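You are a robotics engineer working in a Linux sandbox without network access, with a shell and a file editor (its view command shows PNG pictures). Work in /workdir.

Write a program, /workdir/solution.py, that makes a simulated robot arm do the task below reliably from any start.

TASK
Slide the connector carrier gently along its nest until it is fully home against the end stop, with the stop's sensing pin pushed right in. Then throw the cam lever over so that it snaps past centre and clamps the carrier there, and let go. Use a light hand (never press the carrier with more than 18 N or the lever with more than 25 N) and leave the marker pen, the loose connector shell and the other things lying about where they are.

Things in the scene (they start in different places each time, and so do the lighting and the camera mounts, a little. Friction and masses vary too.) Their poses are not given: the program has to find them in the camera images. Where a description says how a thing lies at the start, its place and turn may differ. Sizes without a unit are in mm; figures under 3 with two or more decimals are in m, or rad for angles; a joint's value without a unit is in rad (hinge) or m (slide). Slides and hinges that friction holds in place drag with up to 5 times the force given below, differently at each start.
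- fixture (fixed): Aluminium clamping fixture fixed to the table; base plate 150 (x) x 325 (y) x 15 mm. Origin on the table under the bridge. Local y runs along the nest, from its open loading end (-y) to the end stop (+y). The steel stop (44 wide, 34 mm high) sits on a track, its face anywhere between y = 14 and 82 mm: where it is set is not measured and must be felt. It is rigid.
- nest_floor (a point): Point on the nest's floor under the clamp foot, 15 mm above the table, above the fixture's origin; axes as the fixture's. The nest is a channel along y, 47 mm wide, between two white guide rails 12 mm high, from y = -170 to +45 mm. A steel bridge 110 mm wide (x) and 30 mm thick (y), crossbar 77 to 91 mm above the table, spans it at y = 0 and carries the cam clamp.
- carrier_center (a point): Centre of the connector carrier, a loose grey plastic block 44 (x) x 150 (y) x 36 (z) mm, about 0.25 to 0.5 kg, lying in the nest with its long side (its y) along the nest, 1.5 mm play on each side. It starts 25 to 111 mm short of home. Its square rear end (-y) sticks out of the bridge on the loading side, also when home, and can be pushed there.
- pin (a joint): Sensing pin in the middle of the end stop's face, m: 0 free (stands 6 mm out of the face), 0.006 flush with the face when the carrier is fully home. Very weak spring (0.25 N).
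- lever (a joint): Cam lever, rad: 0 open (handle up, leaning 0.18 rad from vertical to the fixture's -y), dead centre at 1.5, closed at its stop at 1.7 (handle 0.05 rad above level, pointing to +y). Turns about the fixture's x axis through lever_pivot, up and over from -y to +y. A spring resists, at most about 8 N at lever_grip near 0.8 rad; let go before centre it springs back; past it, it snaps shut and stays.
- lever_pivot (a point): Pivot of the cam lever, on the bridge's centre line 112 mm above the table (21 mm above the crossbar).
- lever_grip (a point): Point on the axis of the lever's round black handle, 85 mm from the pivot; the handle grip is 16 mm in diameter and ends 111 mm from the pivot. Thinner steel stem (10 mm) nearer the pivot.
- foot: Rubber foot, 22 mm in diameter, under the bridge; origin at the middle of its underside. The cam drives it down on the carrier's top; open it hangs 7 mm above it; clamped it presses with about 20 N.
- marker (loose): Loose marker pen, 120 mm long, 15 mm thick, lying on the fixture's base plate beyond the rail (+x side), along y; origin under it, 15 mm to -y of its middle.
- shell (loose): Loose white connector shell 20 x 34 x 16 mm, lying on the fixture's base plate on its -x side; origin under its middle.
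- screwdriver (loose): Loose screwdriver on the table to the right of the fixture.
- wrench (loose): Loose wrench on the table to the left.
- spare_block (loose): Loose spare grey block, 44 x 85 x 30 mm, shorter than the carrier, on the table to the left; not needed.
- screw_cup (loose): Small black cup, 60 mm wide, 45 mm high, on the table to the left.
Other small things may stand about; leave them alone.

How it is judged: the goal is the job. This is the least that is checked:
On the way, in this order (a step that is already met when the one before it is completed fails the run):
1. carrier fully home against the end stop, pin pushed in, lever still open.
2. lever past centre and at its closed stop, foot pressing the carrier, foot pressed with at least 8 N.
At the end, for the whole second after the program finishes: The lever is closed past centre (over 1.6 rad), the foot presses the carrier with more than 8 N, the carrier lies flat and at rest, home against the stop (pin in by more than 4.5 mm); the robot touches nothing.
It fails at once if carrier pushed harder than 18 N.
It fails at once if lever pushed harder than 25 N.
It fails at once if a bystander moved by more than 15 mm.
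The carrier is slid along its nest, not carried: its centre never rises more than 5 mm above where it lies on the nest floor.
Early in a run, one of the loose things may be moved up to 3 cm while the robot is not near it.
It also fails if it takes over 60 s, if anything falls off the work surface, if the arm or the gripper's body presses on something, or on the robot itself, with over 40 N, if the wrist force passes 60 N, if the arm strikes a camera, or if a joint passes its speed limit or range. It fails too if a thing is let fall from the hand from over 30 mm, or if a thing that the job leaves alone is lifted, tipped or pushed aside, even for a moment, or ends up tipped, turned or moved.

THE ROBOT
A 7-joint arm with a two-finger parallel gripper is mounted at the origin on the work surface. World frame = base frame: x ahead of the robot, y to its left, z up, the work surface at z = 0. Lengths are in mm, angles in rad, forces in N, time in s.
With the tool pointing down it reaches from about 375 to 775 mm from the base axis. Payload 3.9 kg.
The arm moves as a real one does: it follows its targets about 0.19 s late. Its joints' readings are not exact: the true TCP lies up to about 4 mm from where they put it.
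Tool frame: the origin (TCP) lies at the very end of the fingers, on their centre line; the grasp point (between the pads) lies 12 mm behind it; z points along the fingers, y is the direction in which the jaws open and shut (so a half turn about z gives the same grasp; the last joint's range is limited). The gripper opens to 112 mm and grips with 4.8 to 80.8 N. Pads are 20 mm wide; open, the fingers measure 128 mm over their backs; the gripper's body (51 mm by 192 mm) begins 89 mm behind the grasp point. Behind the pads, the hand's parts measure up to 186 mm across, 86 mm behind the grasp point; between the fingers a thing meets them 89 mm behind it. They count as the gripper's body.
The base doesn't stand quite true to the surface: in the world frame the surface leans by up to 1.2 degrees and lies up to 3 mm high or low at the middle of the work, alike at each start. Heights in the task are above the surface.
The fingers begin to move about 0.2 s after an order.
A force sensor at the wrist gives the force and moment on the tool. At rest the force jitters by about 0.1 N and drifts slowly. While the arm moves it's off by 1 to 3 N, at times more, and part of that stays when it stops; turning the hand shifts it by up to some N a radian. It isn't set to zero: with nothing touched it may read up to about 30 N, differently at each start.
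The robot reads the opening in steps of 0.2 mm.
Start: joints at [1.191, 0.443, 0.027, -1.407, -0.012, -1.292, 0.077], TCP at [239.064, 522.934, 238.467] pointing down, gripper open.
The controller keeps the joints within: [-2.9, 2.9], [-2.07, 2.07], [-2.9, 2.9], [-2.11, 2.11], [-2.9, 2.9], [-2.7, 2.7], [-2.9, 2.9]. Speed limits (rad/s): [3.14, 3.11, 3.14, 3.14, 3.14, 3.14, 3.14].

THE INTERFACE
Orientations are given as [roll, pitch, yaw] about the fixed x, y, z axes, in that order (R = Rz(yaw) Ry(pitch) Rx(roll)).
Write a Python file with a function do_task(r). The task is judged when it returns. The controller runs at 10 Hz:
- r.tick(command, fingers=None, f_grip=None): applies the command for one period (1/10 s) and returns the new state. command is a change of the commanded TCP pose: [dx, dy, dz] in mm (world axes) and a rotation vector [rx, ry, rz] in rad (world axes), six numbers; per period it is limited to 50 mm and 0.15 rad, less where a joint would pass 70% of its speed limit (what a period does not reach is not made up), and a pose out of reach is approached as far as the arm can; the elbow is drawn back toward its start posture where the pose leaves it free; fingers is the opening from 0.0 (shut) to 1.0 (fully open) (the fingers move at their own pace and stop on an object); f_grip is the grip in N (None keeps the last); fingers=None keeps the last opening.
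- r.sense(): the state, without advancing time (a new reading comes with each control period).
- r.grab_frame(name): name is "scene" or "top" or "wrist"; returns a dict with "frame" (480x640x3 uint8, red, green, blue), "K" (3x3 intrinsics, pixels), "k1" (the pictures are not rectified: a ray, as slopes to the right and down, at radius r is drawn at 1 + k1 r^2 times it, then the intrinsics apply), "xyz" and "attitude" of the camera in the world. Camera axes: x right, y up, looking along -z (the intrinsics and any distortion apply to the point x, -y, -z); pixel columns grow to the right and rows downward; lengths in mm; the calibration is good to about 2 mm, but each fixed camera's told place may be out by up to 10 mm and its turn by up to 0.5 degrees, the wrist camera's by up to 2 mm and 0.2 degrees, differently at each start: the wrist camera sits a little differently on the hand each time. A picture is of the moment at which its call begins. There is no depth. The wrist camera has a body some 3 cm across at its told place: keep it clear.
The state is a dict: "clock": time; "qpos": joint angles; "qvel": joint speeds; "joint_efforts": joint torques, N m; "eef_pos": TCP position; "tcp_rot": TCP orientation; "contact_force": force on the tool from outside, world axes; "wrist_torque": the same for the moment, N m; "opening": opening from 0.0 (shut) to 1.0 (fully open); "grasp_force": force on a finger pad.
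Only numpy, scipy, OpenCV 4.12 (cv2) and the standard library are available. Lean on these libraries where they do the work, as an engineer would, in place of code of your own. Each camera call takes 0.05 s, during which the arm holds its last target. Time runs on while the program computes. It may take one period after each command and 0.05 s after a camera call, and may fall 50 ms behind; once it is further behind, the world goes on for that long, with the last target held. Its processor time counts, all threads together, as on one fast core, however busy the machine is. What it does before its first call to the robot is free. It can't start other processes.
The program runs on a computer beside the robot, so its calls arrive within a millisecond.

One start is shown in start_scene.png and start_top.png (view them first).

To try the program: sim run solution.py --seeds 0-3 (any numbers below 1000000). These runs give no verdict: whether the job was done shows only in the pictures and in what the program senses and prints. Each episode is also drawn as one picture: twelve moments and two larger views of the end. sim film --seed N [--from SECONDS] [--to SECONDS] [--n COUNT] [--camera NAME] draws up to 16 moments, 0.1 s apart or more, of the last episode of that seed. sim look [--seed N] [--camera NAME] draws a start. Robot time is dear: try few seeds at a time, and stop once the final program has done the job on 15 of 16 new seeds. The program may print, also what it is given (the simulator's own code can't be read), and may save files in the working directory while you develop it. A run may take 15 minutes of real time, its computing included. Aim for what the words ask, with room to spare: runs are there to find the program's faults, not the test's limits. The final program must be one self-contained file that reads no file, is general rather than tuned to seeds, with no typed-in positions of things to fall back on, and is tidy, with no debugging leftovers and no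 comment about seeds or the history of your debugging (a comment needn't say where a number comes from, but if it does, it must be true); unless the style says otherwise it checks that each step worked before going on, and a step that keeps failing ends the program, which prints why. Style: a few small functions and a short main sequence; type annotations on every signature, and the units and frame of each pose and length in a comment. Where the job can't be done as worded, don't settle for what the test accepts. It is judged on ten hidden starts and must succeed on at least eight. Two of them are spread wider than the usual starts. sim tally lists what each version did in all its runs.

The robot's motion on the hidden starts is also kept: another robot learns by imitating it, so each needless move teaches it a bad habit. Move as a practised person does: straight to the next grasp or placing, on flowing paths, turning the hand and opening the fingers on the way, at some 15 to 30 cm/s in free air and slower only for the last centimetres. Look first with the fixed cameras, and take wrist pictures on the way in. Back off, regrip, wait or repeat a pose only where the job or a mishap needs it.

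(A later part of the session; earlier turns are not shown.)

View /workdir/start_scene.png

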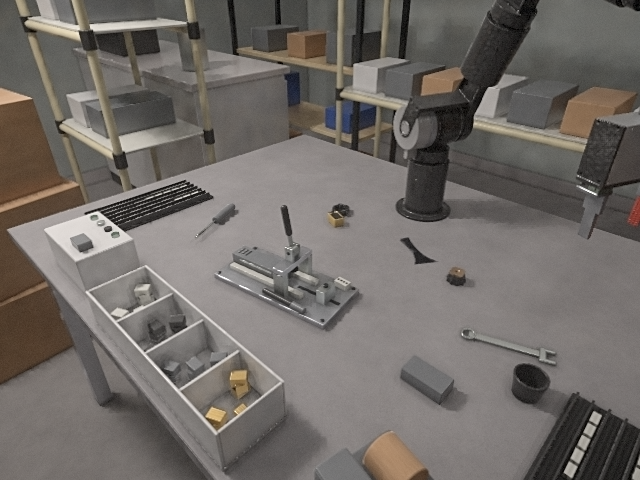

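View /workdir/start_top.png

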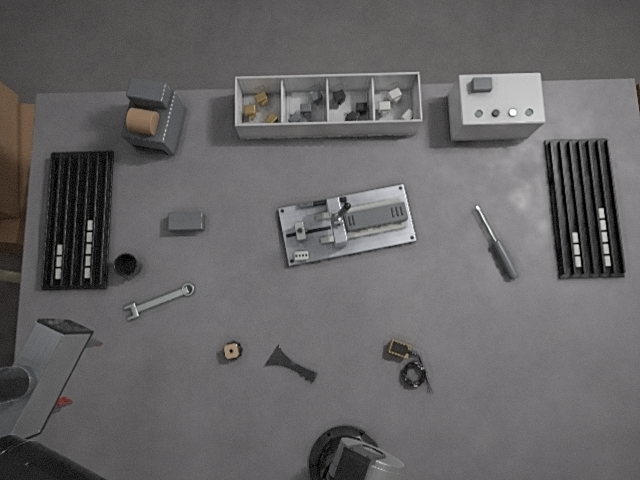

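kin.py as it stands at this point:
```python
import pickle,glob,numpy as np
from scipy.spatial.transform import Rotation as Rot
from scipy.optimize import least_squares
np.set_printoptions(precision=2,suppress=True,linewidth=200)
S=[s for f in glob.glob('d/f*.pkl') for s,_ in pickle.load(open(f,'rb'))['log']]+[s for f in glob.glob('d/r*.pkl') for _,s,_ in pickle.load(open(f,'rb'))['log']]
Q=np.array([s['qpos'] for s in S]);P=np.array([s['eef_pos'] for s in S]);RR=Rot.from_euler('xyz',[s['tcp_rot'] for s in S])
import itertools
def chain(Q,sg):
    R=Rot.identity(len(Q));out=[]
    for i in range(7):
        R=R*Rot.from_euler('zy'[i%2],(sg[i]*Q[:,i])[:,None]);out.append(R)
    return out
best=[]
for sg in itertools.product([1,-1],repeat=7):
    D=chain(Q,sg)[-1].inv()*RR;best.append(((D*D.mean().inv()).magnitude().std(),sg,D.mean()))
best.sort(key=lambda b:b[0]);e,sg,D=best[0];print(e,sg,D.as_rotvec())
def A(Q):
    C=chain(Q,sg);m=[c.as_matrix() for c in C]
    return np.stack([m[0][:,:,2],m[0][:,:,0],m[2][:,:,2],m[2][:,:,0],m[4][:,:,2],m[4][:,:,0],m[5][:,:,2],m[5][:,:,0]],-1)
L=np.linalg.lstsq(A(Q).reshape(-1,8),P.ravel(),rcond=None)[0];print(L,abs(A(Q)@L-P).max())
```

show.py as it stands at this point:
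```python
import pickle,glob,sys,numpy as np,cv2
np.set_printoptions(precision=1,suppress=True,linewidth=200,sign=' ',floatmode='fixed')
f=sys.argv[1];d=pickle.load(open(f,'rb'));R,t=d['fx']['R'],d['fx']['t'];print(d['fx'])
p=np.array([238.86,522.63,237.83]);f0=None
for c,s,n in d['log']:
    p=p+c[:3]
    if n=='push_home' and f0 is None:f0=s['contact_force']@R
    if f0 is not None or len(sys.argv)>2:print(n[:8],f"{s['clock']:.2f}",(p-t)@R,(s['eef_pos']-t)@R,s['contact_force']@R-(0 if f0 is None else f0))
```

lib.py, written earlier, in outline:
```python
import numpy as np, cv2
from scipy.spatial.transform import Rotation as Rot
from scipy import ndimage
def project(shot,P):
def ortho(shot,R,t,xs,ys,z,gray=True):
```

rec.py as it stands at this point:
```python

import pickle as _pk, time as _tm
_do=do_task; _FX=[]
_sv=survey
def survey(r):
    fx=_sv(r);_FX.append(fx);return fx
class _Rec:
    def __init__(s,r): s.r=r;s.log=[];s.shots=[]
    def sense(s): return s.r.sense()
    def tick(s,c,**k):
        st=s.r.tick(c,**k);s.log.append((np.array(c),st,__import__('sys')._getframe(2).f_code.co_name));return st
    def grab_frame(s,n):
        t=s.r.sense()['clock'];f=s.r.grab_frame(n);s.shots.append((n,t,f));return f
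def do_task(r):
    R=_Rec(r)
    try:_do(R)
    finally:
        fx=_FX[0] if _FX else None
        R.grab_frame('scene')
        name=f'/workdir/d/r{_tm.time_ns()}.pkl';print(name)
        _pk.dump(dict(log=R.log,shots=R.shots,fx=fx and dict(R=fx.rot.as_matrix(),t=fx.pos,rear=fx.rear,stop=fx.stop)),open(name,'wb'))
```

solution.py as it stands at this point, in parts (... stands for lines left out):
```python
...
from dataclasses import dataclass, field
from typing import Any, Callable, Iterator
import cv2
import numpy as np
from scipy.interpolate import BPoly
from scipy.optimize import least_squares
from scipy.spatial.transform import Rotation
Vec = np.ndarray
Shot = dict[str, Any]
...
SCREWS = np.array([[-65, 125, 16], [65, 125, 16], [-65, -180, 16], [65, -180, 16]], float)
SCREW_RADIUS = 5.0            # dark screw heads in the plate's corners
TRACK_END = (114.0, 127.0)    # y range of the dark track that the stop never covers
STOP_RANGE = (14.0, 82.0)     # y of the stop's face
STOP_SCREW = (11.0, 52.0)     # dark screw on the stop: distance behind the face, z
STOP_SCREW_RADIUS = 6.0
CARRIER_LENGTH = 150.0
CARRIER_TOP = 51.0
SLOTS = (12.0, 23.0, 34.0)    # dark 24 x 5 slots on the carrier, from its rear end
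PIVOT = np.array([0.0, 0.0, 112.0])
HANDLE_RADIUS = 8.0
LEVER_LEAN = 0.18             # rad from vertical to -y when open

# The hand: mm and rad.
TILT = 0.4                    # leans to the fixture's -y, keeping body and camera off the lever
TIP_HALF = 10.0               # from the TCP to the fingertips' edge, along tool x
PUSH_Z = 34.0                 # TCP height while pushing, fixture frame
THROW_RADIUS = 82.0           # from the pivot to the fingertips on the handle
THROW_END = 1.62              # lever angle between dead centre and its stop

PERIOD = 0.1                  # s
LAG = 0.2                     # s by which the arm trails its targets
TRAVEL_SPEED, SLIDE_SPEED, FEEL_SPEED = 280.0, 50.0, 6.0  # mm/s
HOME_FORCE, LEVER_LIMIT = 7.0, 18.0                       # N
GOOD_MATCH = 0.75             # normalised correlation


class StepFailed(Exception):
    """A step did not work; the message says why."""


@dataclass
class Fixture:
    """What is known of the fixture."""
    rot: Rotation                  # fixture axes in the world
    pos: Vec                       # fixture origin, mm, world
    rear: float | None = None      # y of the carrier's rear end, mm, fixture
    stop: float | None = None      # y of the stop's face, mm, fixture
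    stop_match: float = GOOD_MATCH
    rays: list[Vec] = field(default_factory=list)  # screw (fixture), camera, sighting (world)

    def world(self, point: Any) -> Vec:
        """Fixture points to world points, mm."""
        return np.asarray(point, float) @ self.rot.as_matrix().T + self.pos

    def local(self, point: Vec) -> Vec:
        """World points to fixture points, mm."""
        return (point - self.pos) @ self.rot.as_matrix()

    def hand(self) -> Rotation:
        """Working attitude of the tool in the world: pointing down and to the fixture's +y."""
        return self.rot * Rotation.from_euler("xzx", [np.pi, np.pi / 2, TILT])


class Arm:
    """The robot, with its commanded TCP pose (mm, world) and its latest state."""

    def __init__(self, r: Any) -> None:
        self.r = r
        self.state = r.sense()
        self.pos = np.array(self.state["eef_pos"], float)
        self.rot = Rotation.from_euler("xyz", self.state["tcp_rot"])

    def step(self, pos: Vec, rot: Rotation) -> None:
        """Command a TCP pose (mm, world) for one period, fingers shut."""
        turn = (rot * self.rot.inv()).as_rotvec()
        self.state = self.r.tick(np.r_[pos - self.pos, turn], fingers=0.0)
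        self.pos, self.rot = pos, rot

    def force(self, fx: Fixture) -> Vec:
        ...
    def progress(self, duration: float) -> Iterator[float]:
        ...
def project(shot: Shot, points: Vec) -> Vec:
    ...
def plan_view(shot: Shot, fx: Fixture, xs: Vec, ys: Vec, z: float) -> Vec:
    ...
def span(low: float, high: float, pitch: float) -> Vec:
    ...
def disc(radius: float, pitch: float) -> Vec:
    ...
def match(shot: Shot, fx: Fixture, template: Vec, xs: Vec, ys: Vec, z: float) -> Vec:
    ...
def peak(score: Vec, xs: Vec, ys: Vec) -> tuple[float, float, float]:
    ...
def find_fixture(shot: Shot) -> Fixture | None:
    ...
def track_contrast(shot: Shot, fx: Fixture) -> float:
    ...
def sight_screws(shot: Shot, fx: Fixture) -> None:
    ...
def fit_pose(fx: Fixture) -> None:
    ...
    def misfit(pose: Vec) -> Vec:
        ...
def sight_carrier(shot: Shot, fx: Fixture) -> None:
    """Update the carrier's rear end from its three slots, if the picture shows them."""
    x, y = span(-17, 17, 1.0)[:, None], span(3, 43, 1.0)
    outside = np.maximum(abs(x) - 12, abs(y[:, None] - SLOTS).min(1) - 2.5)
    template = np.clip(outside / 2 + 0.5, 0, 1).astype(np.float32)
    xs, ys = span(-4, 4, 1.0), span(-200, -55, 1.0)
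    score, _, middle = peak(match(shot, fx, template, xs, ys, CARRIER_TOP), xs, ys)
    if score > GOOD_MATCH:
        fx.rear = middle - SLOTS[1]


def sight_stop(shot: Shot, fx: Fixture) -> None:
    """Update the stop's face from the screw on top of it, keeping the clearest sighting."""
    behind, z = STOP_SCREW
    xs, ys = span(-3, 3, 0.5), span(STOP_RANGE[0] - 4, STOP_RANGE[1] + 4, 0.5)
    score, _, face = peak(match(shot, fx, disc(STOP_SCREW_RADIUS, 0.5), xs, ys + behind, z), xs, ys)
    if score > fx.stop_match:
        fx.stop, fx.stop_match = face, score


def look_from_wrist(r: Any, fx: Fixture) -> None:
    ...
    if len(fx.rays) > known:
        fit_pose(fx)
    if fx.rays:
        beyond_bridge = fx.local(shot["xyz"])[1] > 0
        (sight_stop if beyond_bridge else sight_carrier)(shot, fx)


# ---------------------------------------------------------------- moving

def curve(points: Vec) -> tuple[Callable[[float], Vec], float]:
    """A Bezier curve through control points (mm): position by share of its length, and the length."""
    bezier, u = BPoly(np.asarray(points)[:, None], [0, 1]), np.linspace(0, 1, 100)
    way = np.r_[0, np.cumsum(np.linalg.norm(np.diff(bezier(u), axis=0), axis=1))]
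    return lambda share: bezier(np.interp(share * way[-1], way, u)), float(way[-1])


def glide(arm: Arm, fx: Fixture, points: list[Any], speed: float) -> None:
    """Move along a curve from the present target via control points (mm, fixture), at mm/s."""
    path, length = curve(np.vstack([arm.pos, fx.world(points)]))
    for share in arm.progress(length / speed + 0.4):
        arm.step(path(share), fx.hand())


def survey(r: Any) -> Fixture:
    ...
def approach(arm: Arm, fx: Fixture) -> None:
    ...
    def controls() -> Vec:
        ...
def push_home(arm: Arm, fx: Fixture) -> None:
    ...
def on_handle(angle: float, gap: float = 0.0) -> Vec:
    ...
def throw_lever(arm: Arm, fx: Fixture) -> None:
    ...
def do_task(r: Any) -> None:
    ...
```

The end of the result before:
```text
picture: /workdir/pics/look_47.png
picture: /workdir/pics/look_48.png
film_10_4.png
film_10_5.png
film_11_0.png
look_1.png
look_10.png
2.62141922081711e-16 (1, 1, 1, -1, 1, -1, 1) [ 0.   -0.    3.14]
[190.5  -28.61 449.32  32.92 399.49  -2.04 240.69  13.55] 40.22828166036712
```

```bash
cd /workdir; cat >> kin.py <<'E'
def A(Q):
    m=[c.as_matrix() for c in chain(Q,sg)]
    return np.stack([m[0][:,:,2]]+[m[i][:,:,j] for i,j in ((0,0),(1,0),(1,1),(1,2),(2,0),(3,0),(3,1),(3,2),(4,0),(5,0),(5,1),(5,2))],-1)
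L=np.linalg.lstsq(A(Q).reshape(-1,13),P.ravel(),rcond=None)[0];print(L,abs(A(Q)@L-P).max())
E
python3 kin.py
cat > t2.py <<'E'
from solution import *
import pickle,glob
d=pickle.load(open(sorted(glob.glob('d/p*.pkl'))[0],'rb'))['top']
d['xyz']=np.array([320,60,1275.]);d['attitude']=np.array([.17,-.01,-1.571])
o=[]
for i in range(1,49):
    im=cv2.imread(f'pics/look_{i}.png')
    if i==1:print(im.shape)
    d['frame']=im[...,::-1].copy();fx=find_fixture(d)
    if fx is None:print(i,None);continue
    sight_carrier(d,fx);sight_stop(d,fx)
    print(i,fx.pos[:2].round(),fx.rot.as_euler('xyz')[2].round(2),fx.rear,fx.stop,round(fx.stop_match,2),round(track_contrast(d,fx)))
E
python3 t2.py
```

```text
2.62141922081711e-16 (1, 1, 1, -1, 1, -1, 1) [ 0.   -0.    3.14]
[190.5  -28.61 449.32  32.92 399.49  -2.04 240.69  13.55] 40.22828166036712
[276.63  -0.     0.    76.4  465.62   0.    -0.   -68.71 386.9    0.    -0.   -46.3  351.41] 4.220623850414995e-12
(480, 640, 3)
1 [470.  81.] -0.24 -173.0 56.0 0.92 100
2 [705.  61.] 0.05 -175.0 81.0 0.91 116
3 [593.  18.] -0.5 -171.0 45.5 0.92 105
4 [681.  35.] 0.05 -176.0 74.5 0.92 138
5 [525.  58.] -0.48 -163.0 68.0 0.92 121
6 [499. 166.] 0.65 -163.0 79.0 0.9 112
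7 [530. -11.] 0.16 -174.0 25.5 0.9 137
8 [590. 113.] 0.08 -165.0 16.0 0.92 98
9 [665. 157.] -0.09 -168.0 20.5 0.91 146
10 [641.  34.] -0.5 -160.0 28.0 0.87 150
11 [534. -87.] -0.44 -174.0 35.5 0.9 125
12 [565.  43.] 0.11 -160.0 69.0 0.92 126
13 [606.  63.] -0.06 -165.0 49.0 0.91 103
14 [509. -25.] 0.17 -169.0 37.5 0.9 106
15 [ 463. -127.] 0.12 -178.0 60.5 0.89 100
16 [535.  27.] 0.1 -172.0 24.0 0.9 133
17 [582.  95.] 0.13 -171.0 57.5 0.86 112
18 [411. 183.] 0.68 -162.0 67.0 0.91 97
19 [704.  19.] -0.07 -161.0 17.5 0.77 100
20 [631. 108.] -0.32 -173.0 57.5 0.91 141
21 [528. -78.] -0.29 -165.0 53.0 0.92 140
22 [649. -11.] -0.18 -175.0 69.5 0.89 151
23 [628. -33.] -0.61 -159.0 49.0 0.94 119
24 [651. -49.] -0.26 -160.0 69.0 0.92 136
25 [639. -11.] 0.17 -171.0 83.5 0.92 118
26 [484. -31.] -0.23 -170.0 69.5 0.91 98
27 [496.  51.] 0.14 -168.0 27.5 0.93 109
28 [480. 133.] 0.47 -177.0 54.0 0.93 61
29 [510. -39.] -0.13 -169.0 54.5 0.92 124
30 [418. 157.] 0.43 -165.0 None 0.75 77
31 [541.  -1.] -0.39 -175.0 44.5 0.92 100
32 [611.  12.] -0.5 -159.0 84.5 0.9 88
33 [516. -81.] 0.0 -172.0 65.5 0.89 118
34 [511.  89.] 0.02 -164.0 30.5 0.84 69
35 [635. -68.] 0.32 -165.0 19.5 0.84 106
36 [461. -71.] -0.19 -162.0 22.5 0.88 109
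37 [629.  61.] -0.02 -162.0 22.0 0.89 113
38 [504. -47.] -0.21 -168.0 46.0 0.93 126
39 [542. -77.] 0.0 -160.0 44.0 0.9 86
40 [646. -61.] -0.2 -171.0 72.5 0.93 120
41 [556. 161.] -0.01 -179.0 61.0 0.92 164
42 [557. -61.] 0.05 -164.0 41.0 0.9 130
43 [592.  15.] 0.13 -176.0 59.5 0.86 107
44 [559.  60.] 0.35 -178.0 78.0 0.94 46
45 [514. -39.] -0.72 -174.0 None 0.75 108
46 [485. -89.] -0.43 -161.0 65.0 0.93 136
47 [594.  -3.] -0.06 -174.0 77.5 0.93 132
48 [535. -55.] 0.02 -158.0 16.5 0.91 105
```

```bash
cd /workdir; python3 - <<'E'
import re
s=open('solution.py').read()
a=s.index('    def hand(self)');b=s.index('class Arm:')
s=s[:a]+'''    def hand(self, tcp: Vec) -> Rotation:
        """Tool attitude (world) for a TCP (mm, world): pointing down and to the fixture's +y.

        Near the edges of the arm's reach it also leans sideways, to keep the wrist in easy reach.
        """
        upright = Rotation.from_euler("xzx", [np.pi, np.pi / 2, TILT])
        wrist = tcp - (self.rot * upright).apply([0, 0, WRIST_TO_TCP])
        reach = np.linalg.norm(wrist - SHOULDER)
        lean = np.clip((np.clip(reach, *EASY_REACH) - reach) / (0.75 * WRIST_TO_TCP), -0.3, 0.3)
        return self.rot * Rotation.from_euler("y", lean) * upright


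'''+s[b:]
s=s.replace('''
PERIOD = 0.1 ''','''
# The arm: mm, world frame.
SHOULDER = np.array([0.0, 0.0, 277.0])
WRIST_TO_TCP = 351.0
EASY_REACH = (480.0, 790.0)   # from shoulder to wrist

PERIOD = 0.1 ''')
s=s.replace("LAG = 0.2                     # s by which the arm trails its targets\n","")
s=s.replace("THROW_END = 1.62 ","THROW_END = 1.65 ")
s=s.replace("""TRAVEL_SPEED, SLIDE_SPEED, FEEL_SPEED = 280.0, 50.0, 6.0  # mm/s
HOME_FORCE, LEVER_LIMIT = 7.0, 18.0                       # N
""","""TRAVEL_SPEED = 280.0          # mm/s in free air
SLIDE_SPEED = 60.0            # mm/s pushing the carrier
FEEL_SPEED = 8.0              # mm/s feeling for the stop
STOP_TOLERANCE = 7.0          # mm by which the stop may be felt from where it was seen
HOME_FORCE = 5.0              # N above the sliding force that means the stop is met
PUSH_LIMIT = 10.0             # N on the carrier at which a push is broken off
LEVER_LIMIT = 18.0            # N on the lever at which a throw is broken off
""")
s=s.replace('''    stop: float | None = None      # y of the stop's face, mm, fixture
    stop_match: float = GOOD_MATCH
''','''    stops: list[float] = field(default_factory=list)  # sightings of the stop's face: y, mm, fixture
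''').replace("# screw (fixture), camera, sighting (world)","# mm: screw (fixture), camera, sighting (world)")
s=s.replace('''"""Update the stop's face from the screw on top of it, keeping the clearest sighting."""''','''"""Note where the stop's face is, if the picture shows the screw on top of the stop."""''')
s=s.replace('''    if score > fx.stop_match:
        fx.stop, fx.stop_match = face, score''','''    if score > GOOD_MATCH:
        fx.stops.append(face)''')
s=s.replace('''    def step(self, pos: Vec, rot: Rotation) -> None:
        """Command a TCP pose (mm, world) for one period, fingers shut."""''','''    def step(self, pos: Vec, rot: Rotation) -> None:
        """Command a TCP pose (mm, world) for one period, with the fingers shut."""''')
s=s.replace('''

# ---------------------------------------------------------------- moving
''','''

def lever_closed(r: Any, fx: Fixture) -> bool:
    """Whether the wrist camera shows the handle's dark round end lying level beyond the bridge."""
    x, y = span(-14, 14, 1.0)[:, None], span(-22, 8, 1.0)
    outside = np.hypot(x, np.maximum(y + 7, 0) * 1.0) - HANDLE_RADIUS
    template = np.clip(outside / 2 + 0.5, 0, 1).astype(np.float32)
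    xs, ys = span(-6, 6, 1.0), HANDLE_END - HANDLE_RADIUS + span(-6, 6, 1.0)
    score = match(r.grab_frame("wrist"), fx, template, xs, ys, PIVOT[2] + 5).max()
    print('closed', score)
    return bool(score > 0.6)


# ---------------------------------------------------------------- moving
'''.replace("span(-22, 8, 1.0)","span(-14, 14, 1.0)").replace("np.maximum(y + 7, 0) * 1.0","np.maximum(y, 0)"))
s=s.replace("HANDLE_RADIUS = 8.0\n","HANDLE_RADIUS = 8.0\nHANDLE_END = 111.0            # from the pivot\n")
a=s.index('def glide(')
s=s[:a]+'''def step_to(arm: Arm, fx: Fixture, point: Any) -> None:
    """Command the TCP to a point (mm, fixture) for one period, in the working attitude."""
    tcp = fx.world(point)
    arm.step(tcp, fx.hand(tcp))


def glide(arm: Arm, fx: Fixture, points: list[Any], speed: float) -> None:
    """Move along a curve from the present target via control points (mm, fixture), at mm/s."""
    path, length = curve(np.vstack([fx.local(arm.pos), points]))
    for share in arm.progress(length / speed + 0.4):
        step_to(arm, fx, path(share))


def survey(r: Any) -> Fixture:
    """Find the fixture, the carrier and the stop with a fixed camera."""
    for name in ("top", "scene", "top"):
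        shot = r.grab_frame(name)
        fx = find_fixture(shot)
        if fx is not None:
            sight_carrier(shot, fx)
            sight_stop(shot, fx)
            return fx
    raise StepFailed("the fixed cameras do not show the fixture")


def approach(arm: Arm, fx: Fixture) -> None:
    """Swing over the fixture and down behind the carrier, taking wrist pictures on the way."""
    start, start_rot = arm.pos, arm.rot

    def controls() -> Vec:
        """The path's control points, mm, world."""
        y = (SCREWS[2, 1] if fx.rear is None else fx.rear) - TIP_HALF - 14
        return np.vstack([start, fx.world([[-60, 60, 310], [0, y - 25, 310], [0, y, PUSH_Z]])])

    points = controls()
    for count, share in enumerate(arm.progress(curve(points)[1] / TRAVEL_SPEED + 0.7)):
        points += 0.4 * (controls() - points)  # new sightings bend the path smoothly
        tcp = curve(points)[0](share)
        turn = (fx.hand(tcp) * start_rot.inv()).as_rotvec() * min(1.0, share / 0.8)
        arm.step(tcp, Rotation.from_rotvec(turn) * start_rot)
        _, y, z = fx.local(arm.state["eef_pos"])
        if count % 3 == 0 and y < 200 and z > 100:
            look_from_wrist(arm.r, fx)
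        if z < 130 and (len(fx.rays) < 4 or fx.rear is None):
            raise StepFailed("the wrist camera did not show the fixture and the carrier")


def push_home(arm: Arm, fx: Fixture) -> bool:
    """Slide the carrier to near the stop, feel the rest of the way, and ease off. True if home."""
    behind = CARRIER_LENGTH + TIP_HALF * np.cos(TILT)  # mm from the TCP to the carrier's front
    faces = fx.stops or STOP_RANGE
    first = min(faces) - behind - STOP_TOLERANCE  # the TCP meets the stop's force between these y
    last = max(faces) - behind + STOP_TOLERANCE
    y, speed = fx.local(arm.pos)[1], 0.0
    loads, places = [-arm.force(fx)[1]], [y]
    print('est', fx.rear, fx.stops, len(fx.rays), fx.pos, fx.rot.as_euler('xyz'))
    met = False
    while not met and y < last + 6:
        speed = min(speed + 20, SLIDE_SPEED, max(FEEL_SPEED, 4 * (first + 2 - y)))
        y += speed * PERIOD
        step_to(arm, fx, [0, y, PUSH_Z])
        loads.append(-arm.force(fx)[1])
        places.append(fx.local(arm.state["eef_pos"])[1])
        stalled = places[-1] - places[-2] < FEEL_SPEED * PERIOD / 2
        met = (stalled and loads[-1] - np.median(loads[-20:]) > HOME_FORCE
               or loads[-1] - np.median(loads[:5]) > PUSH_LIMIT)
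    print('felt', places[-1] + behind, y + behind)
    for back in (2.0, 5.0):  # unload first, so that friction cannot lift the carrier
        step_to(arm, fx, [0, places[-1] - back, PUSH_Z])
    return bool(met and places[-1] > first)


def on_handle(angle: float) -> Vec:
    """TCP (mm, fixture) with the fingertips' edge on the handle at a lever angle (rad)."""
    lean = angle - LEVER_LEAN
    along = np.array([0, np.sin(lean), np.cos(lean)])
    ahead = np.array([0, np.cos(lean), -np.sin(lean)])
    edge = TIP_HALF * np.array([0, np.cos(TILT), np.sin(TILT)])
    rocked = max(0.0, -2 * edge @ ahead)  # late in the throw the tips rock onto their other edge
    return PIVOT + THROW_RADIUS * along - edge - (HANDLE_RADIUS + rocked) * ahead


def throw_lever(arm: Arm, fx: Fixture) -> bool:
    """Go round to the open handle, push it over centre and lift off. True if it stays closed."""
    clear = -0.12  # lever angle at which the fingertips are still short of the handle
    here, ready = fx.local(arm.pos), on_handle(clear)
    if here[2] < PIVOT[2]:
        glide(arm, fx, [here + [0, -25, 5], ready + [0, -45, -10], ready], 220.0)
    else:
        glide(arm, fx, [here + [0, 0, 130], ready + [0, -45, 130], ready], 220.0)
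    free = arm.force(fx)
    for share in arm.progress(2.3):
        step_to(arm, fx, on_handle(clear + share * (THROW_END - clear)))
        if np.linalg.norm(arm.force(fx) - free) > LEVER_LIMIT:
            break
    else:
        for _ in range(2):  # the arm trails its target
            arm.step(arm.pos, arm.rot)
    glide(arm, fx, [fx.local(arm.pos) + 70 * np.array([0, -np.sin(TILT), np.cos(TILT)])], 180.0)
    arm.step(arm.pos, arm.rot)
    return lever_closed(arm.r, fx)


def do_task(r: Any) -> None:
    """Seat the carrier against the stop and clamp it."""
    try:
        fx = survey(r)
        arm = Arm(r)
        approach(arm, fx)
        if not (push_home(arm, fx) or push_home(arm, fx)):
            raise StepFailed("the carrier did not come home against the stop")
        if not (throw_lever(arm, fx) or throw_lever(arm, fx)):
            raise StepFailed("the lever did not stay closed")
    except StepFailed as reason:
        print(f"Stopped: {reason}")
'''
open('solution.py','w').write(s)
E
sed -i 's/stop=fx.stop)/stop=fx.stops)/' rec.py
cat > ik.py <<'E'
import solution as S,numpy as np,sys,io,contextlib
from scipy.spatial.transform import Rotation as Rot
np.set_printoptions(precision=2,suppress=True,linewidth=200)
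sg=(1,1,1,-1,1,-1,1);off={1:[0,76.4,465.62],3:[0,-68.71,386.9],5:[0,-46.3,351.41]}
q0=np.array([1.191,.443,.027,-1.407,-.012,-1.292,.077]);lim=np.array([2.9,2.07,2.9,2.11,2.9,2.7,2.9])
def rot(i,a):
    c,s=np.cos(a),np.sin(a)
    return np.array([[c,-s,0],[s,c,0],[0,0,1]]) if i%2==0 else np.array([[c,0,s],[0,1,0],[-s,0,c]])
def fk(q):
    R=np.eye(3);p=np.array([0,0,276.63]);ax=[]
    for i in range(7):
        ax.append((sg[i]*R[:,2 if i%2==0 else 1],p));R=R@rot(i,sg[i]*q[i])
        if i in off:p=p+R@off[i]
    return p,R@rot(0,np.pi),np.array([np.r_[np.cross(a,p-o)/1000,a] for a,o in ax]).T
class Fake:
    def __init__(s,fx,stop):s.q=q0.copy();s.p,s.R,_=fk(q0);s.t=0;s.Q=[q0];s.err=0;s.fx=fx;s.stop=stop
    def sense(s):
        l=s.fx.local(s.p);pen=max(0,l[1]-(s.stop-159)) if l[2]<50 else 0
        return dict(clock=s.t,eef_pos=s.p,tcp_rot=Rot.from_matrix(s.R).as_euler('xyz'),contact_force=s.fx.rot.apply([0,-3*pen,0]))
    def tick(s,c,fingers):
        s.p=s.p+c[:3];s.R=Rot.from_rotvec(c[3:]).as_matrix()@s.R;s.t+=.1
        for k in range(6):
            p,R,J=fk(s.q);e=np.r_[(s.p-p)/1000,Rot.from_matrix(s.R@R.T).as_rotvec()]
            Ji=J.T@np.linalg.inv(J@J.T+1e-4*np.eye(6));s.q=np.clip(s.q+Ji@e+(k==0)*.02*(np.eye(7)-Ji@J)@(q0-s.q),-lim,lim)
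        s.err=max(s.err,np.linalg.norm(fk(s.q)[0]-s.p));s.Q.append(s.q);s.mr=max(getattr(s,'mr',0),np.linalg.norm(c[3:]));return s.sense()
S.look_from_wrist=lambda *a:None;S.lever_closed=lambda *a:True
for reach in((0,2000),S.EASY_REACH):
  S.EASY_REACH=reach;print(reach)
  for x,y,w in[(541,110,.19),(705,61,.05),(635,-68,.32),(690,-70,.4),(720,0,.3),(514,-39,-.72),(463,-127,.12),(411,183,.68),(418,157,.43),(470,81,-.24),(440,50,-.55),(461,-71,-.19),(440,-100,-.7),(499,166,.65),(500,150,.9),(665,157,-.09)]:
    fx=S.Fixture(Rot.from_euler('z',w),np.array([x,y,0.]),-178,[80],[0]*4);r=Fake(fx,80);a=S.Arm(r)
    with contextlib.redirect_stdout(io.StringIO()):S.approach(a,fx);S.push_home(a,fx);S.throw_lever(a,fx)
    Q=np.array(r.Q);print((x,y,w),'err %.1f'%r.err,'q4',Q[:,3].min().round(2),Q[:,3].max().round(2),'q7',Q[:,6].min().round(2),'q6',Q[:,5].max().round(2),'v',abs(np.diff(Q,axis=0)).max().round(3),round(r.mr,3))
E
python3 ik.py
```

```text
(0, 2000)
(541, 110, 0.19) err 0.0 q4 -1.67 -1.3 q7 -2.27 q6 -1.0 v 0.105 0.028
(705, 61, 0.05) err 0.0 q4 -1.56 -0.78 q7 -1.99 q6 -1.2 v 0.084 0.021
(635, -68, 0.32) err 0.0 q4 -1.68 -0.21 q7 -2.28 q6 -1.19 v 0.112 0.027
(690, -70, 0.4) err 329.1 q4 -1.73 1.44 q7 -2.9 q6 -1.2 v 2.693 0.028
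(720, 0, 0.3) err 28.4 q4 -1.58 -0.06 q7 -2.15 q6 -1.21 v 0.716 0.026
(514, -39, -0.72) err 0.0 q4 -1.99 -1.41 q7 -2.29 q6 -0.69 v 0.112 0.018
(463, -127, 0.12) err 0.0 q4 -1.87 -1.13 q7 -2.58 q6 -1.13 v 0.121 0.022
(411, 183, 0.68) err 0.0 q4 -1.88 -1.37 q7 -2.49 q6 -1.01 v 0.134 0.051
(418, 157, 0.43) err 0.0 q4 -1.9 -1.41 q7 -2.48 q6 -0.93 v 0.128 0.04
(470, 81, -0.24) err 0.0 q4 -1.97 -1.41 q7 -2.39 q6 -0.76 v 0.117 0.018
(440, 50, -0.55) err 13.6 q4 -2.11 -1.41 q7 -2.47 q6 -0.72 v 0.17 0.017
(461, -71, -0.19) err 0.0 q4 -1.88 -1.41 q7 -2.52 q6 -0.94 v 0.121 0.016
(440, -100, -0.7) err 0.0 q4 -2.03 -1.41 q7 -2.51 q6 -0.77 v 0.185 0.017
(499, 166, 0.65) err 0.0 q4 -1.67 -1.09 q7 -2.38 q6 -1.13 v 0.122 0.047
(500, 150, 0.9) err 0.0 q4 -1.65 -0.84 q7 -2.47 q6 -1.22 v 0.129 0.055
(665, 157, -0.09) err 0.0 q4 -1.53 -1.22 q7 -1.92 q6 -0.96 v 0.08 0.02
(480.0, 790.0)
(541, 110, 0.19) err 0.0 q4 -1.67 -1.3 q7 -2.27 q6 -1.0 v 0.105 0.028
(705, 61, 0.05) err 0.0 q4 -1.56 -0.78 q7 -1.99 q6 -1.2 v 0.084 0.021
(635, -68, 0.32) err 0.0 q4 -1.68 -0.7 q7 -2.45 q6 -1.19 v 0.101 0.063
(690, -70, 0.4) err 0.0 q4 -1.64 -0.09 q7 -2.47 q6 -1.2 v 0.112 0.075
(720, 0, 0.3) err 0.0 q4 -1.58 -0.59 q7 -2.36 q6 -1.21 v 0.092 0.067
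(514, -39, -0.72) err 0.0 q4 -1.86 -1.41 q7 -2.07 q6 -0.79 v 0.099 0.037
(463, -127, 0.12) err 0.0 q4 -1.86 -1.13 q7 -2.58 q6 -1.13 v 0.121 0.024
(411, 183, 0.68) err 0.0 q4 -1.88 -1.37 q7 -2.49 q6 -1.01 v 0.134 0.051
(418, 157, 0.43) err 0.0 q4 -1.9 -1.41 q7 -2.48 q6 -0.93 v 0.128 0.04
(470, 81, -0.24) err 0.0 q4 -1.88 -1.41 q7 -2.34 q6 -0.84 v 0.117 0.029
(440, 50, -0.55) err 0.0 q4 -1.94 -1.41 q7 -2.14 q6 -0.9 v 0.116 0.034
(461, -71, -0.19) err 0.0 q4 -1.84 -1.41 q7 -2.51 q6 -0.94 v 0.12 0.025
(440, -100, -0.7) err 0.0 q4 -1.88 -1.41 q7 -2.29 q6 -0.92 v 0.104 0.032
(499, 166, 0.65) err 0.0 q4 -1.67 -1.09 q7 -2.38 q6 -1.13 v 0.122 0.047
(500, 150, 0.9) err 0.0 q4 -1.65 -0.84 q7 -2.47 q6 -1.22 v 0.129 0.055
(665, 157, -0.09) err 0.0 q4 -1.53 -1.22 q7 -1.92 q6 -0.96 v 0.08 0.02
```

```bash
cd /workdir; python3 - <<'E'
s=open('solution.py').read()
a=s.index('def push_home(');b=s.index('def on_handle')
s=s[:a]+'''def push_home(arm: Arm, fx: Fixture, top_speed: float) -> bool:
    """Slide the carrier (mm/s) to near the stop, feel the rest of the way, ease off. True if home."""
    behind = CARRIER_LENGTH + TIP_HALF * np.cos(TILT)  # mm from the TCP to the carrier's front
    # TCP y (mm, fixture) between which the stop can be met; sight only says where to slow down.
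    first = min(fx.stops or STOP_RANGE) - behind - STOP_TOLERANCE
    last = STOP_RANGE[1] - behind + 2 * STOP_TOLERANCE
    y, speed, met = fx.local(arm.pos)[1], 0.0, False
    loads, places = [-arm.force(fx)[1]], [y]
    print('est', fx.rear, fx.stops, len(fx.rays), fx.pos, fx.rot.as_euler('xyz'))
    while not met and y < last:
        speed = min(speed + 20, top_speed, max(FEEL_SPEED, 4 * (first + 2 - y)))
        y += speed * PERIOD
        step_to(arm, fx, [0, y, PUSH_Z])
        loads.append(-arm.force(fx)[1])
        places.append(fx.local(arm.state["eef_pos"])[1])
        stalled = places[-1] - places[-2] < FEEL_SPEED * PERIOD / 2
        met = (stalled and loads[-1] - np.median(loads[-20:]) > HOME_FORCE
               or loads[-1] - np.median(loads[:5]) > PUSH_LIMIT)
    print('felt', places[-1] + behind, y + behind)
    for back in (2.0, 5.0):  # unload before rising, so that friction cannot lift the carrier
        step_to(arm, fx, [0, places[-1] - back, PUSH_Z])
    if met and places[-1] > first:
        return True
    glide(arm, fx, [[0, places[-1] - 10, PUSH_Z]], SLIDE_SPEED)
    return False


'''+s[b:]
s=s.replace("(push_home(arm, fx) or push_home(arm, fx))","(push_home(arm, fx, SLIDE_SPEED) or push_home(arm, fx, FEEL_SPEED))")
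open('solution.py','w').write(s)
E
cat solution.py rec.py > dev.py; sim run dev.py --seeds 134,144,117,129
```

```text
seed 134: ran (13.3 s)
  peaks (forces smoothed over 0.04 s; joint_speed as a share of its limit): {'wrist_N': 11.52, 'joint_speed': 0.32}
  printed:
    est -165.0 [21.0, 19.5] 10 [636.30299747 -80.78944805   1.62006826] [-0.00301191 -0.00181754  0.30728765]
    felt 19.75387157137584 23.04950292333845
    closed 0.82337576
    /workdir/d/r1799226175108031696.pkl
seed 144: ran (13.15 s)
  peaks (forces smoothed over 0.04 s; joint_speed as a share of its limit): {'wrist_N': 9.02, 'joint_speed': 0.32}
  printed:
    est -175.0 [] 10 [532.34760932 -52.14279767   1.3346841 ] [ 0.00153351 -0.0018094  -0.73449932]
    felt 17.470251474702906 20.148681052617803
    closed 0.833736
    /workdir/d/r1799226174176144132.pkl
seed 117: ran (12.4 s)
  peaks (forces smoothed over 0.04 s; joint_speed as a share of its limit): {'wrist_N': 9.03, 'joint_speed': 0.45}
  printed:
    est -163.0 [65.0, 65.0] 7 [429.67254842 194.40302969  -1.81870878] [-1.05675391e-03 -7.64393664e-06  6.87145606e-01]
    felt 63.720324025359815 66.72842972828387
    closed 0.80001646
    /workdir/d/r1799226173546086689.pkl
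seed 129: ran (12.95 s)
  peaks (forces smoothed over 0.04 s; joint_speed as a share of its limit): {'wrist_N': 10.13, 'joint_speed': 0.43}
  printed:
    est -167.0 [] 11 [ 4.36398897e+02  1.81634226e+02 -1.39054609e-01] [-6.38968399e-03  3.93673564e-05  4.05114266e-01]
    felt 21.527791377560135 24.396491791032503
    closed 0.8895304
    /workdir/d/r1799226173907660408.pkl
seed 117 drawn, picture: /workdir/pics/film_15_117.png
seed 129 drawn, picture: /workdir/pics/film_15_129.png
seed 134 drawn, picture: /workdir/pics/film_15_134.png
seed 144 drawn, picture: /workdir/pics/film_15_144.png
4 run
```

```bash
cd /workdir; python3 show.py d/r1799226175108031696.pkl; python3 show.py d/r1799226173546086689.pkl 1
cat > ends.py <<'E'
import pickle,sys,numpy as np,cv2
o=[]
for f in sys.argv[1:]:
    d=pickle.load(open(f,'rb'));w=[s for n,t,s in d['shots'] if n=='wrist'];sc=d['shots'][-1][2]
    from lib import project
    u,v=project(sc,d['fx']['t']+[0,0,60]).astype(int)
    o.append(np.hstack([cv2.resize(w[-1]['frame'][170:350,200:400],None,fx=2,fy=2),cv2.resize(sc['frame'][v-60:v+60,u-80:u+80],None,fx=3,fy=3,interpolation=cv2.INTER_CUBIC)])[...,::-1])
if len(o)%2:o.append(o[0]*0)
cv2.imwrite('z.png',np.vstack([np.hstack(o[i:i+2]) for i in range(0,len(o),2)]))
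E
python3 ends.py $(ls d/r*.pkl|tail -4)
```

View /workdir/z.png

View /workdir/pics/film_15_134.png

```text
{'R': array([[ 1.0, -0.3, -0.0],
       [ 0.3,  1.0,  0.0],
       [ 0.0, -0.0,  1.0]]), 't': array([636.3, -80.8,   1.6]), 'rear': -165.0, 'stop': [21.0, 19.5]}
{'R': array([[ 0.8, -0.6, -0.0],
       [ 0.6,  0.8,  0.0],
       [ 0.0, -0.0,  1.0]]), 't': array([429.7, 194.4,  -1.8]), 'rear': -163.0, 'stop': [65.0, 65.0]}
approach 0.15 [  59.5  371.4  240.8] [  60.7  374.5  240.0] [-0.5  6.0 -4.8]
approach 0.25 [  56.3  363.2  242.7] [  60.7  374.5  240.2] [ 0.0  6.7 -4.5]
approach 0.35 [  51.4  350.1  245.6] [  59.0  371.0  240.9] [-0.8  6.2 -4.6]
approach 0.45 [  45.2  332.8  249.4] [  54.9  362.5  243.0] [-0.7  7.8 -4.6]
approach 0.55 [  38.3  312.1  253.7] [  50.4  348.8  246.4] [-1.3  6.7 -4.2]
approach 0.65 [  31.0  288.9  258.2] [  44.6  331.4  250.4] [-0.5  7.0 -3.4]
approach 0.75 [  23.9  264.4  262.6] [  38.1  310.7  255.0] [-2.7  6.5 -5.6]
approach 0.85 [  17.3  239.5  266.7] [  31.4  287.7  259.6] [-1.1  6.6 -5.7]
approach 0.95 [  11.3  214.4  270.4] [  24.7  263.4  264.1] [-1.6  6.1 -4.2]
approach 1.05 [   5.8  189.1  273.7] [  18.4  238.6  268.2] [-0.8  6.4 -5.0]
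approach 1.15 [   0.9  163.6  276.4] [  13.3  213.6  271.9] [-0.2  6.6 -4.4]
approach 1.25 [ -3.5 138.0 278.4] [   9.6  188.3  275.2] [-0.9  6.9 -6.2]
approach 1.35 [ -7.2 112.2 279.8] [   4.8  162.6  277.7] [-1.0  6.9 -5.6]
approach 1.50 [-11.8  73.4 280.2] [ -2.1 126.7 279.5] [ 1.8  7.0 -5.1]
approach 1.60 [-14.2  47.4 279.2] [ -7.5 103.0 281.2] [-0.0  6.9 -4.0]
approach 1.70 [-15.9  21.5 277.0] [-10.4  74.3 282.4] [ 0.5  6.4 -4.2]
approach 1.85 [-16.1 -18.6 271.0] [-13.7  36.8 280.5] [ 0.8  7.7 -4.4]
approach 1.95 [-15.4 -44.9 264.7] [-14.0  12.2 278.3] [-0.9  7.4 -5.2]
approach 2.05 [-14.4 -70.3 256.3] [-14.1 -18.1 273.3] [-0.3  6.5 -5.6]
approach 2.20 [ -12.3 -105.7  238.6] [-14.9 -57.7 263.0] [-0.1  6.4 -5.4]
approach 2.30 [ -10.4 -127.1  223.2] [-13.2 -80.8 254.4] [ 0.3  6.3 -4.4]
approach 2.40 [  -8.3 -145.8  204.7] [ -11.3 -106.1  240.6] [ 1.1  5.3 -3.3]
approach 2.55 [  -5.2 -167.5  172.0] [  -8.1 -134.6  217.1] [-0.1  6.9 -4.8]
approach 2.65 [  -3.4 -177.5  147.7] [  -6.7 -150.2  199.1] [-1.0  6.1 -3.2]
approach 2.75 [  -1.9 -184.1  122.6] [  -5.1 -164.6  174.7] [ 1.2  6.0 -6.0]
approach 2.90 [  -0.6 -188.4   86.7] [  -3.0 -178.5  140.1] [ 0.4  8.6 -6.2]
approach 3.00 [  -0.2 -188.8   66.4] [   0.9 -186.0  118.6] [ 1.9  7.9 -4.9]
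approach 3.10 [  -0.0 -188.2   50.5] [   1.9 -188.9   94.1] [ 2.1  7.6 -5.7]
approach 3.20 [   0.0 -187.5   39.7] [   2.0 -189.6   73.4] [ 2.1  7.8 -5.2]
approach 3.30 [   0.0 -187.1   34.5] [   2.0 -189.5   57.7] [ 0.5  7.7 -5.6]
approach 3.40 [   0.0 -187.0   34.0] [   1.5 -188.4   46.1] [-0.0  6.4 -6.1]
step_to 3.50 [  -0.0 -185.0   34.0] [   1.1 -187.4   39.6] [ 0.4  6.5 -4.9]
step_to 3.60 [  -0.0 -181.0   34.0] [   0.8 -186.4   36.9] [ 1.0  7.1 -4.7]
step_to 3.70 [  -0.0 -175.0   34.0] [   0.2 -183.5   34.4] [ 0.6  7.1 -5.0]
step_to 3.80 [  -0.0 -169.0   34.0] [  -1.3 -179.1   31.5] [ 0.3  7.4 -5.8]
step_to 3.90 [  -0.0 -163.0   34.0] [  -2.4 -175.1   31.2] [ 0.7  7.2 -5.3]
step_to 4.00 [  -0.0 -157.0   34.0] [  -2.1 -170.3   32.5] [ 0.5  6.3 -4.9]
step_to 4.10 [  -0.0 -151.0   34.0] [  -1.2 -163.9   33.6] [ 1.1  6.8 -6.0]
step_to 4.20 [  -0.0 -145.0   34.0] [  -0.7 -157.4   34.2] [ 1.7  6.4 -5.8]
step_to 4.30 [  -0.0 -139.0   34.0] [  -0.6 -151.2   34.3] [ 1.3  6.8 -5.3]
step_to 4.40 [  -0.0 -133.0   34.0] [  -0.4 -145.0   34.4] [ 0.8  6.4 -5.6]
step_to 4.50 [  -0.0 -127.0   34.0] [  -0.0 -138.6   34.5] [ 0.6  6.9 -5.7]
step_to 4.60 [  -0.0 -121.0   34.0] [   0.1 -132.4   34.5] [ 0.4  6.7 -5.4]
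step_to 4.70 [  -0.0 -115.0   34.0] [   0.2 -126.3   34.6] [ 1.6  6.4 -5.0]
step_to 4.80 [  -0.0 -109.0   34.0] [   0.3 -120.2   34.6] [ 0.6  7.3 -5.4]
step_to 4.90 [  -0.0 -105.1   34.0] [   0.3 -114.2   34.6] [ 0.5  6.8 -5.1]
step_to 5.00 [  -0.0 -102.7   34.0] [   0.4 -109.0   34.7] [ 0.5  7.5 -5.6]
step_to 5.10 [  -0.0 -101.3   34.0] [   0.5 -105.3   34.7] [ 0.7  6.8 -5.6]
step_to 5.20 [  -0.0 -100.5   34.0] [   0.4 -103.0   34.7] [ 1.0  6.9 -5.4]
step_to 5.30 [ -0.0 -99.7  34.0] [   0.5 -101.5   34.7] [ 0.8  6.7 -5.3]
step_to 5.40 [ -0.0 -98.9  34.0] [   0.5 -100.3   34.6] [ 0.9  6.4 -5.4]
step_to 5.50 [ -0.0 -98.1  34.0] [  0.5 -99.3  34.6] [ 0.8  6.8 -5.1]
step_to 5.60 [ -0.0 -97.3  34.0] [  0.6 -98.2  34.7] [ 0.3  6.1 -5.2]
step_to 5.70 [ -0.0 -96.5  34.0] [  0.7 -97.3  34.7] [ 0.1  5.9 -5.3]
step_to 5.80 [ -0.0 -95.7  34.0] [  0.8 -96.3  34.7] [-0.1  6.2 -5.1]
step_to 5.90 [ -0.0 -94.9  34.0] [  0.8 -95.8  34.7] [ 0.3  6.0 -5.2]
step_to 6.00 [ -0.0 -94.1  34.0] [  0.8 -95.7  34.7] [ 0.3  4.8 -4.7]
step_to 6.10 [ -0.0 -93.3  34.0] [  0.8 -95.6  34.7] [ 0.6  2.8 -4.3]
step_to 6.20 [ -0.0 -92.5  34.0] [  0.8 -95.5  34.7] [ 0.6  1.0 -4.0]
step_to 6.30 [ -0.0 -97.5  34.0] [  0.8 -95.4  34.7] [ 0.1 -0.2 -4.4]
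step_to 6.40 [  -0.0 -100.5   34.0] [  0.8 -95.5  34.7] [ 0.6 -0.3 -3.0]
step_to 6.50 [  -0.0 -103.3   35.3] [  0.9 -95.6  34.9] [-0.7  4.3 -7.0]
step_to 6.60 [  -0.0 -107.4   43.1] [  1.4 -96.5  36.8] [ 1.0  8.0 -4.8]
step_to 6.70 [  -0.0 -108.1   57.2] [   1.3 -100.5   40.0] [ 1.1  7.1 -5.2]
step_to 6.80 [  -0.0 -105.7   75.4] [  -0.2 -103.6   46.1] [ 1.0  7.1 -6.0]
step_to 6.90 [  -0.0 -100.6   96.0] [  -0.5 -104.7   59.9] [ 1.0  7.6 -5.9]
step_to 7.00 [ -0.0 -93.2 117.6] [  -0.6 -104.2   78.7] [ 1.3  7.5 -4.8]
step_to 7.10 [ -0.0 -83.9 138.3] [  -1.5 -101.8   99.1] [ 2.2  7.6 -4.8]
step_to 7.20 [ -0.0 -73.2 156.6] [ -1.9 -95.5 119.7] [ 1.2  8.0 -5.4]
step_to 7.30 [ -0.0 -62.0 170.7] [ -2.2 -87.2 139.3] [ 1.4  6.6 -5.1]
step_to 7.40 [ -0.0 -51.5 179.6] [ -1.6 -77.1 156.7] [ 1.4  8.0 -4.7]
step_to 7.50 [ -0.0 -43.8 183.3] [  1.1 -66.2 171.0] [ 1.2  7.5 -3.7]
step_to 7.60 [ -0.0 -41.1 184.1] [  1.8 -55.1 179.5] [ 0.7  7.8 -4.3]
step_to 7.70 [ -0.0 -40.1 184.5] [  1.2 -47.1 183.1] [ 1.8  8.3 -4.9]
step_to 7.80 [ -0.0 -37.5 185.5] [  0.9 -42.8 184.3] [ 1.1  7.8 -4.8]
step_to 7.90 [ -0.0 -33.4 186.9] [  0.7 -39.8 185.0] [ 1.3  7.4 -5.0]
step_to 8.00 [ -0.0 -27.7 188.4] [  0.4 -36.2 186.0] [ 0.9  6.9 -5.5]
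step_to 8.10 [ -0.0 -20.9 189.6] [ -0.1 -31.3 187.6] [ 0.8  7.3 -5.4]
step_to 8.20 [ -0.0 -13.3 190.4] [ -0.6 -25.5 189.2] [ 1.2  6.0 -4.9]
step_to 8.30 [ -0.0  -5.2 190.4] [ -0.4 -19.2 190.3] [ 0.5  4.4 -4.6]
step_to 8.40 [ -0.0   2.9 189.6] [ -0.2 -12.0 190.9] [-0.2  3.7 -3.9]
step_to 8.50 [ -0.0  10.9 188.0] [ -0.1  -4.4 190.8] [-1.0  2.7 -2.8]
step_to 8.60 [ -0.0  18.7 185.6] [   0.0    3.5  189.9] [-1.3  2.1 -0.8]
step_to 8.70 [ -0.0  26.2 182.5] [   0.1   11.2  188.4] [-0.7  1.9  0.8]
step_to 8.80 [ -0.0  33.4 178.6] [   0.3   18.6  186.0] [-0.7  1.0  0.0]
step_to 8.90 [ -0.0  40.1 174.1] [   0.3   26.1  183.0] [-0.3  1.9  1.2]
step_to 9.00 [ -0.0  46.4 168.9] [   0.3   33.3  179.2] [-1.1  1.7  2.2]
step_to 9.10 [ -0.0  52.1 163.1] [   0.5   40.0  174.8] [-0.7  1.2  2.3]
step_to 9.20 [ -0.0  57.2 156.8] [   0.6   46.1  170.1] [ 0.1  1.2  0.3]
step_to 9.30 [ -0.0  61.7 150.1] [   0.8   51.3  165.4] [-0.7  0.2 -2.2]
step_to 9.40 [ -0.0  64.9 144.4] [   1.0   56.3  160.7] [-1.7 -0.2 -3.7]
step_to 9.50 [ -0.0  67.2 139.7] [   1.1   61.0  154.9] [-0.5  1.4 -3.3]
step_to 9.60 [ -0.0  68.9 135.7] [   1.2   65.3  149.5] [-0.3  3.4 -2.9]
step_to 9.70 [ -0.0  70.1 132.7] [   1.4   68.9  144.3] [-0.1  6.0 -4.5]
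step_to 9.80 [ -0.0  70.8 130.8] [   1.3   71.2  139.0] [ 0.2  7.7 -5.1]
step_to 9.90 [ -0.0  71.0 130.2] [   0.8   71.5  134.9] [ 0.8  7.3 -4.6]
throw_le 10.00 [ -0.0  71.0 130.2] [   0.5   71.5  132.5] [ 1.0  7.4 -5.3]
throw_le 10.10 [ -0.0  71.0 130.2] [   0.4   71.4  131.5] [ 0.6  7.4 -5.1]
step_to 10.20 [ -0.0  69.9 132.8] [   0.3   71.3  131.1] [ 0.7  7.3 -5.1]
step_to 10.30 [ -0.0  66.8 140.0] [   0.1   70.6  131.1] [ 0.8  7.5 -5.1]
step_to 10.40 [ -0.0  62.3 150.8] [ -1.8  70.5 132.6] [ 0.7  7.5 -5.8]
step_to 10.50 [ -0.0  56.9 163.4] [ -1.1  69.7 139.7] [ 0.9  8.8 -6.2]
step_to 10.60 [ -0.0  51.7 175.8] [   0.2   65.5  151.5] [ 0.7  7.4 -5.5]
step_to 10.70 [ -0.0  47.3 186.1] [   0.8   59.4  164.3] [ 0.5  6.0 -5.3]
step_to 10.80 [ -0.0  44.5 192.7] [   0.9   54.3  175.8] [ 1.7  7.2 -4.4]
step_to 10.90 [ -0.0  43.7 194.6] [   0.9   49.5  185.2] [ 1.2  6.6 -4.9]
throw_le 11.00 [ -0.0  43.7 194.6] [   0.8   46.3  191.1] [ 1.0  7.3 -4.8]
```

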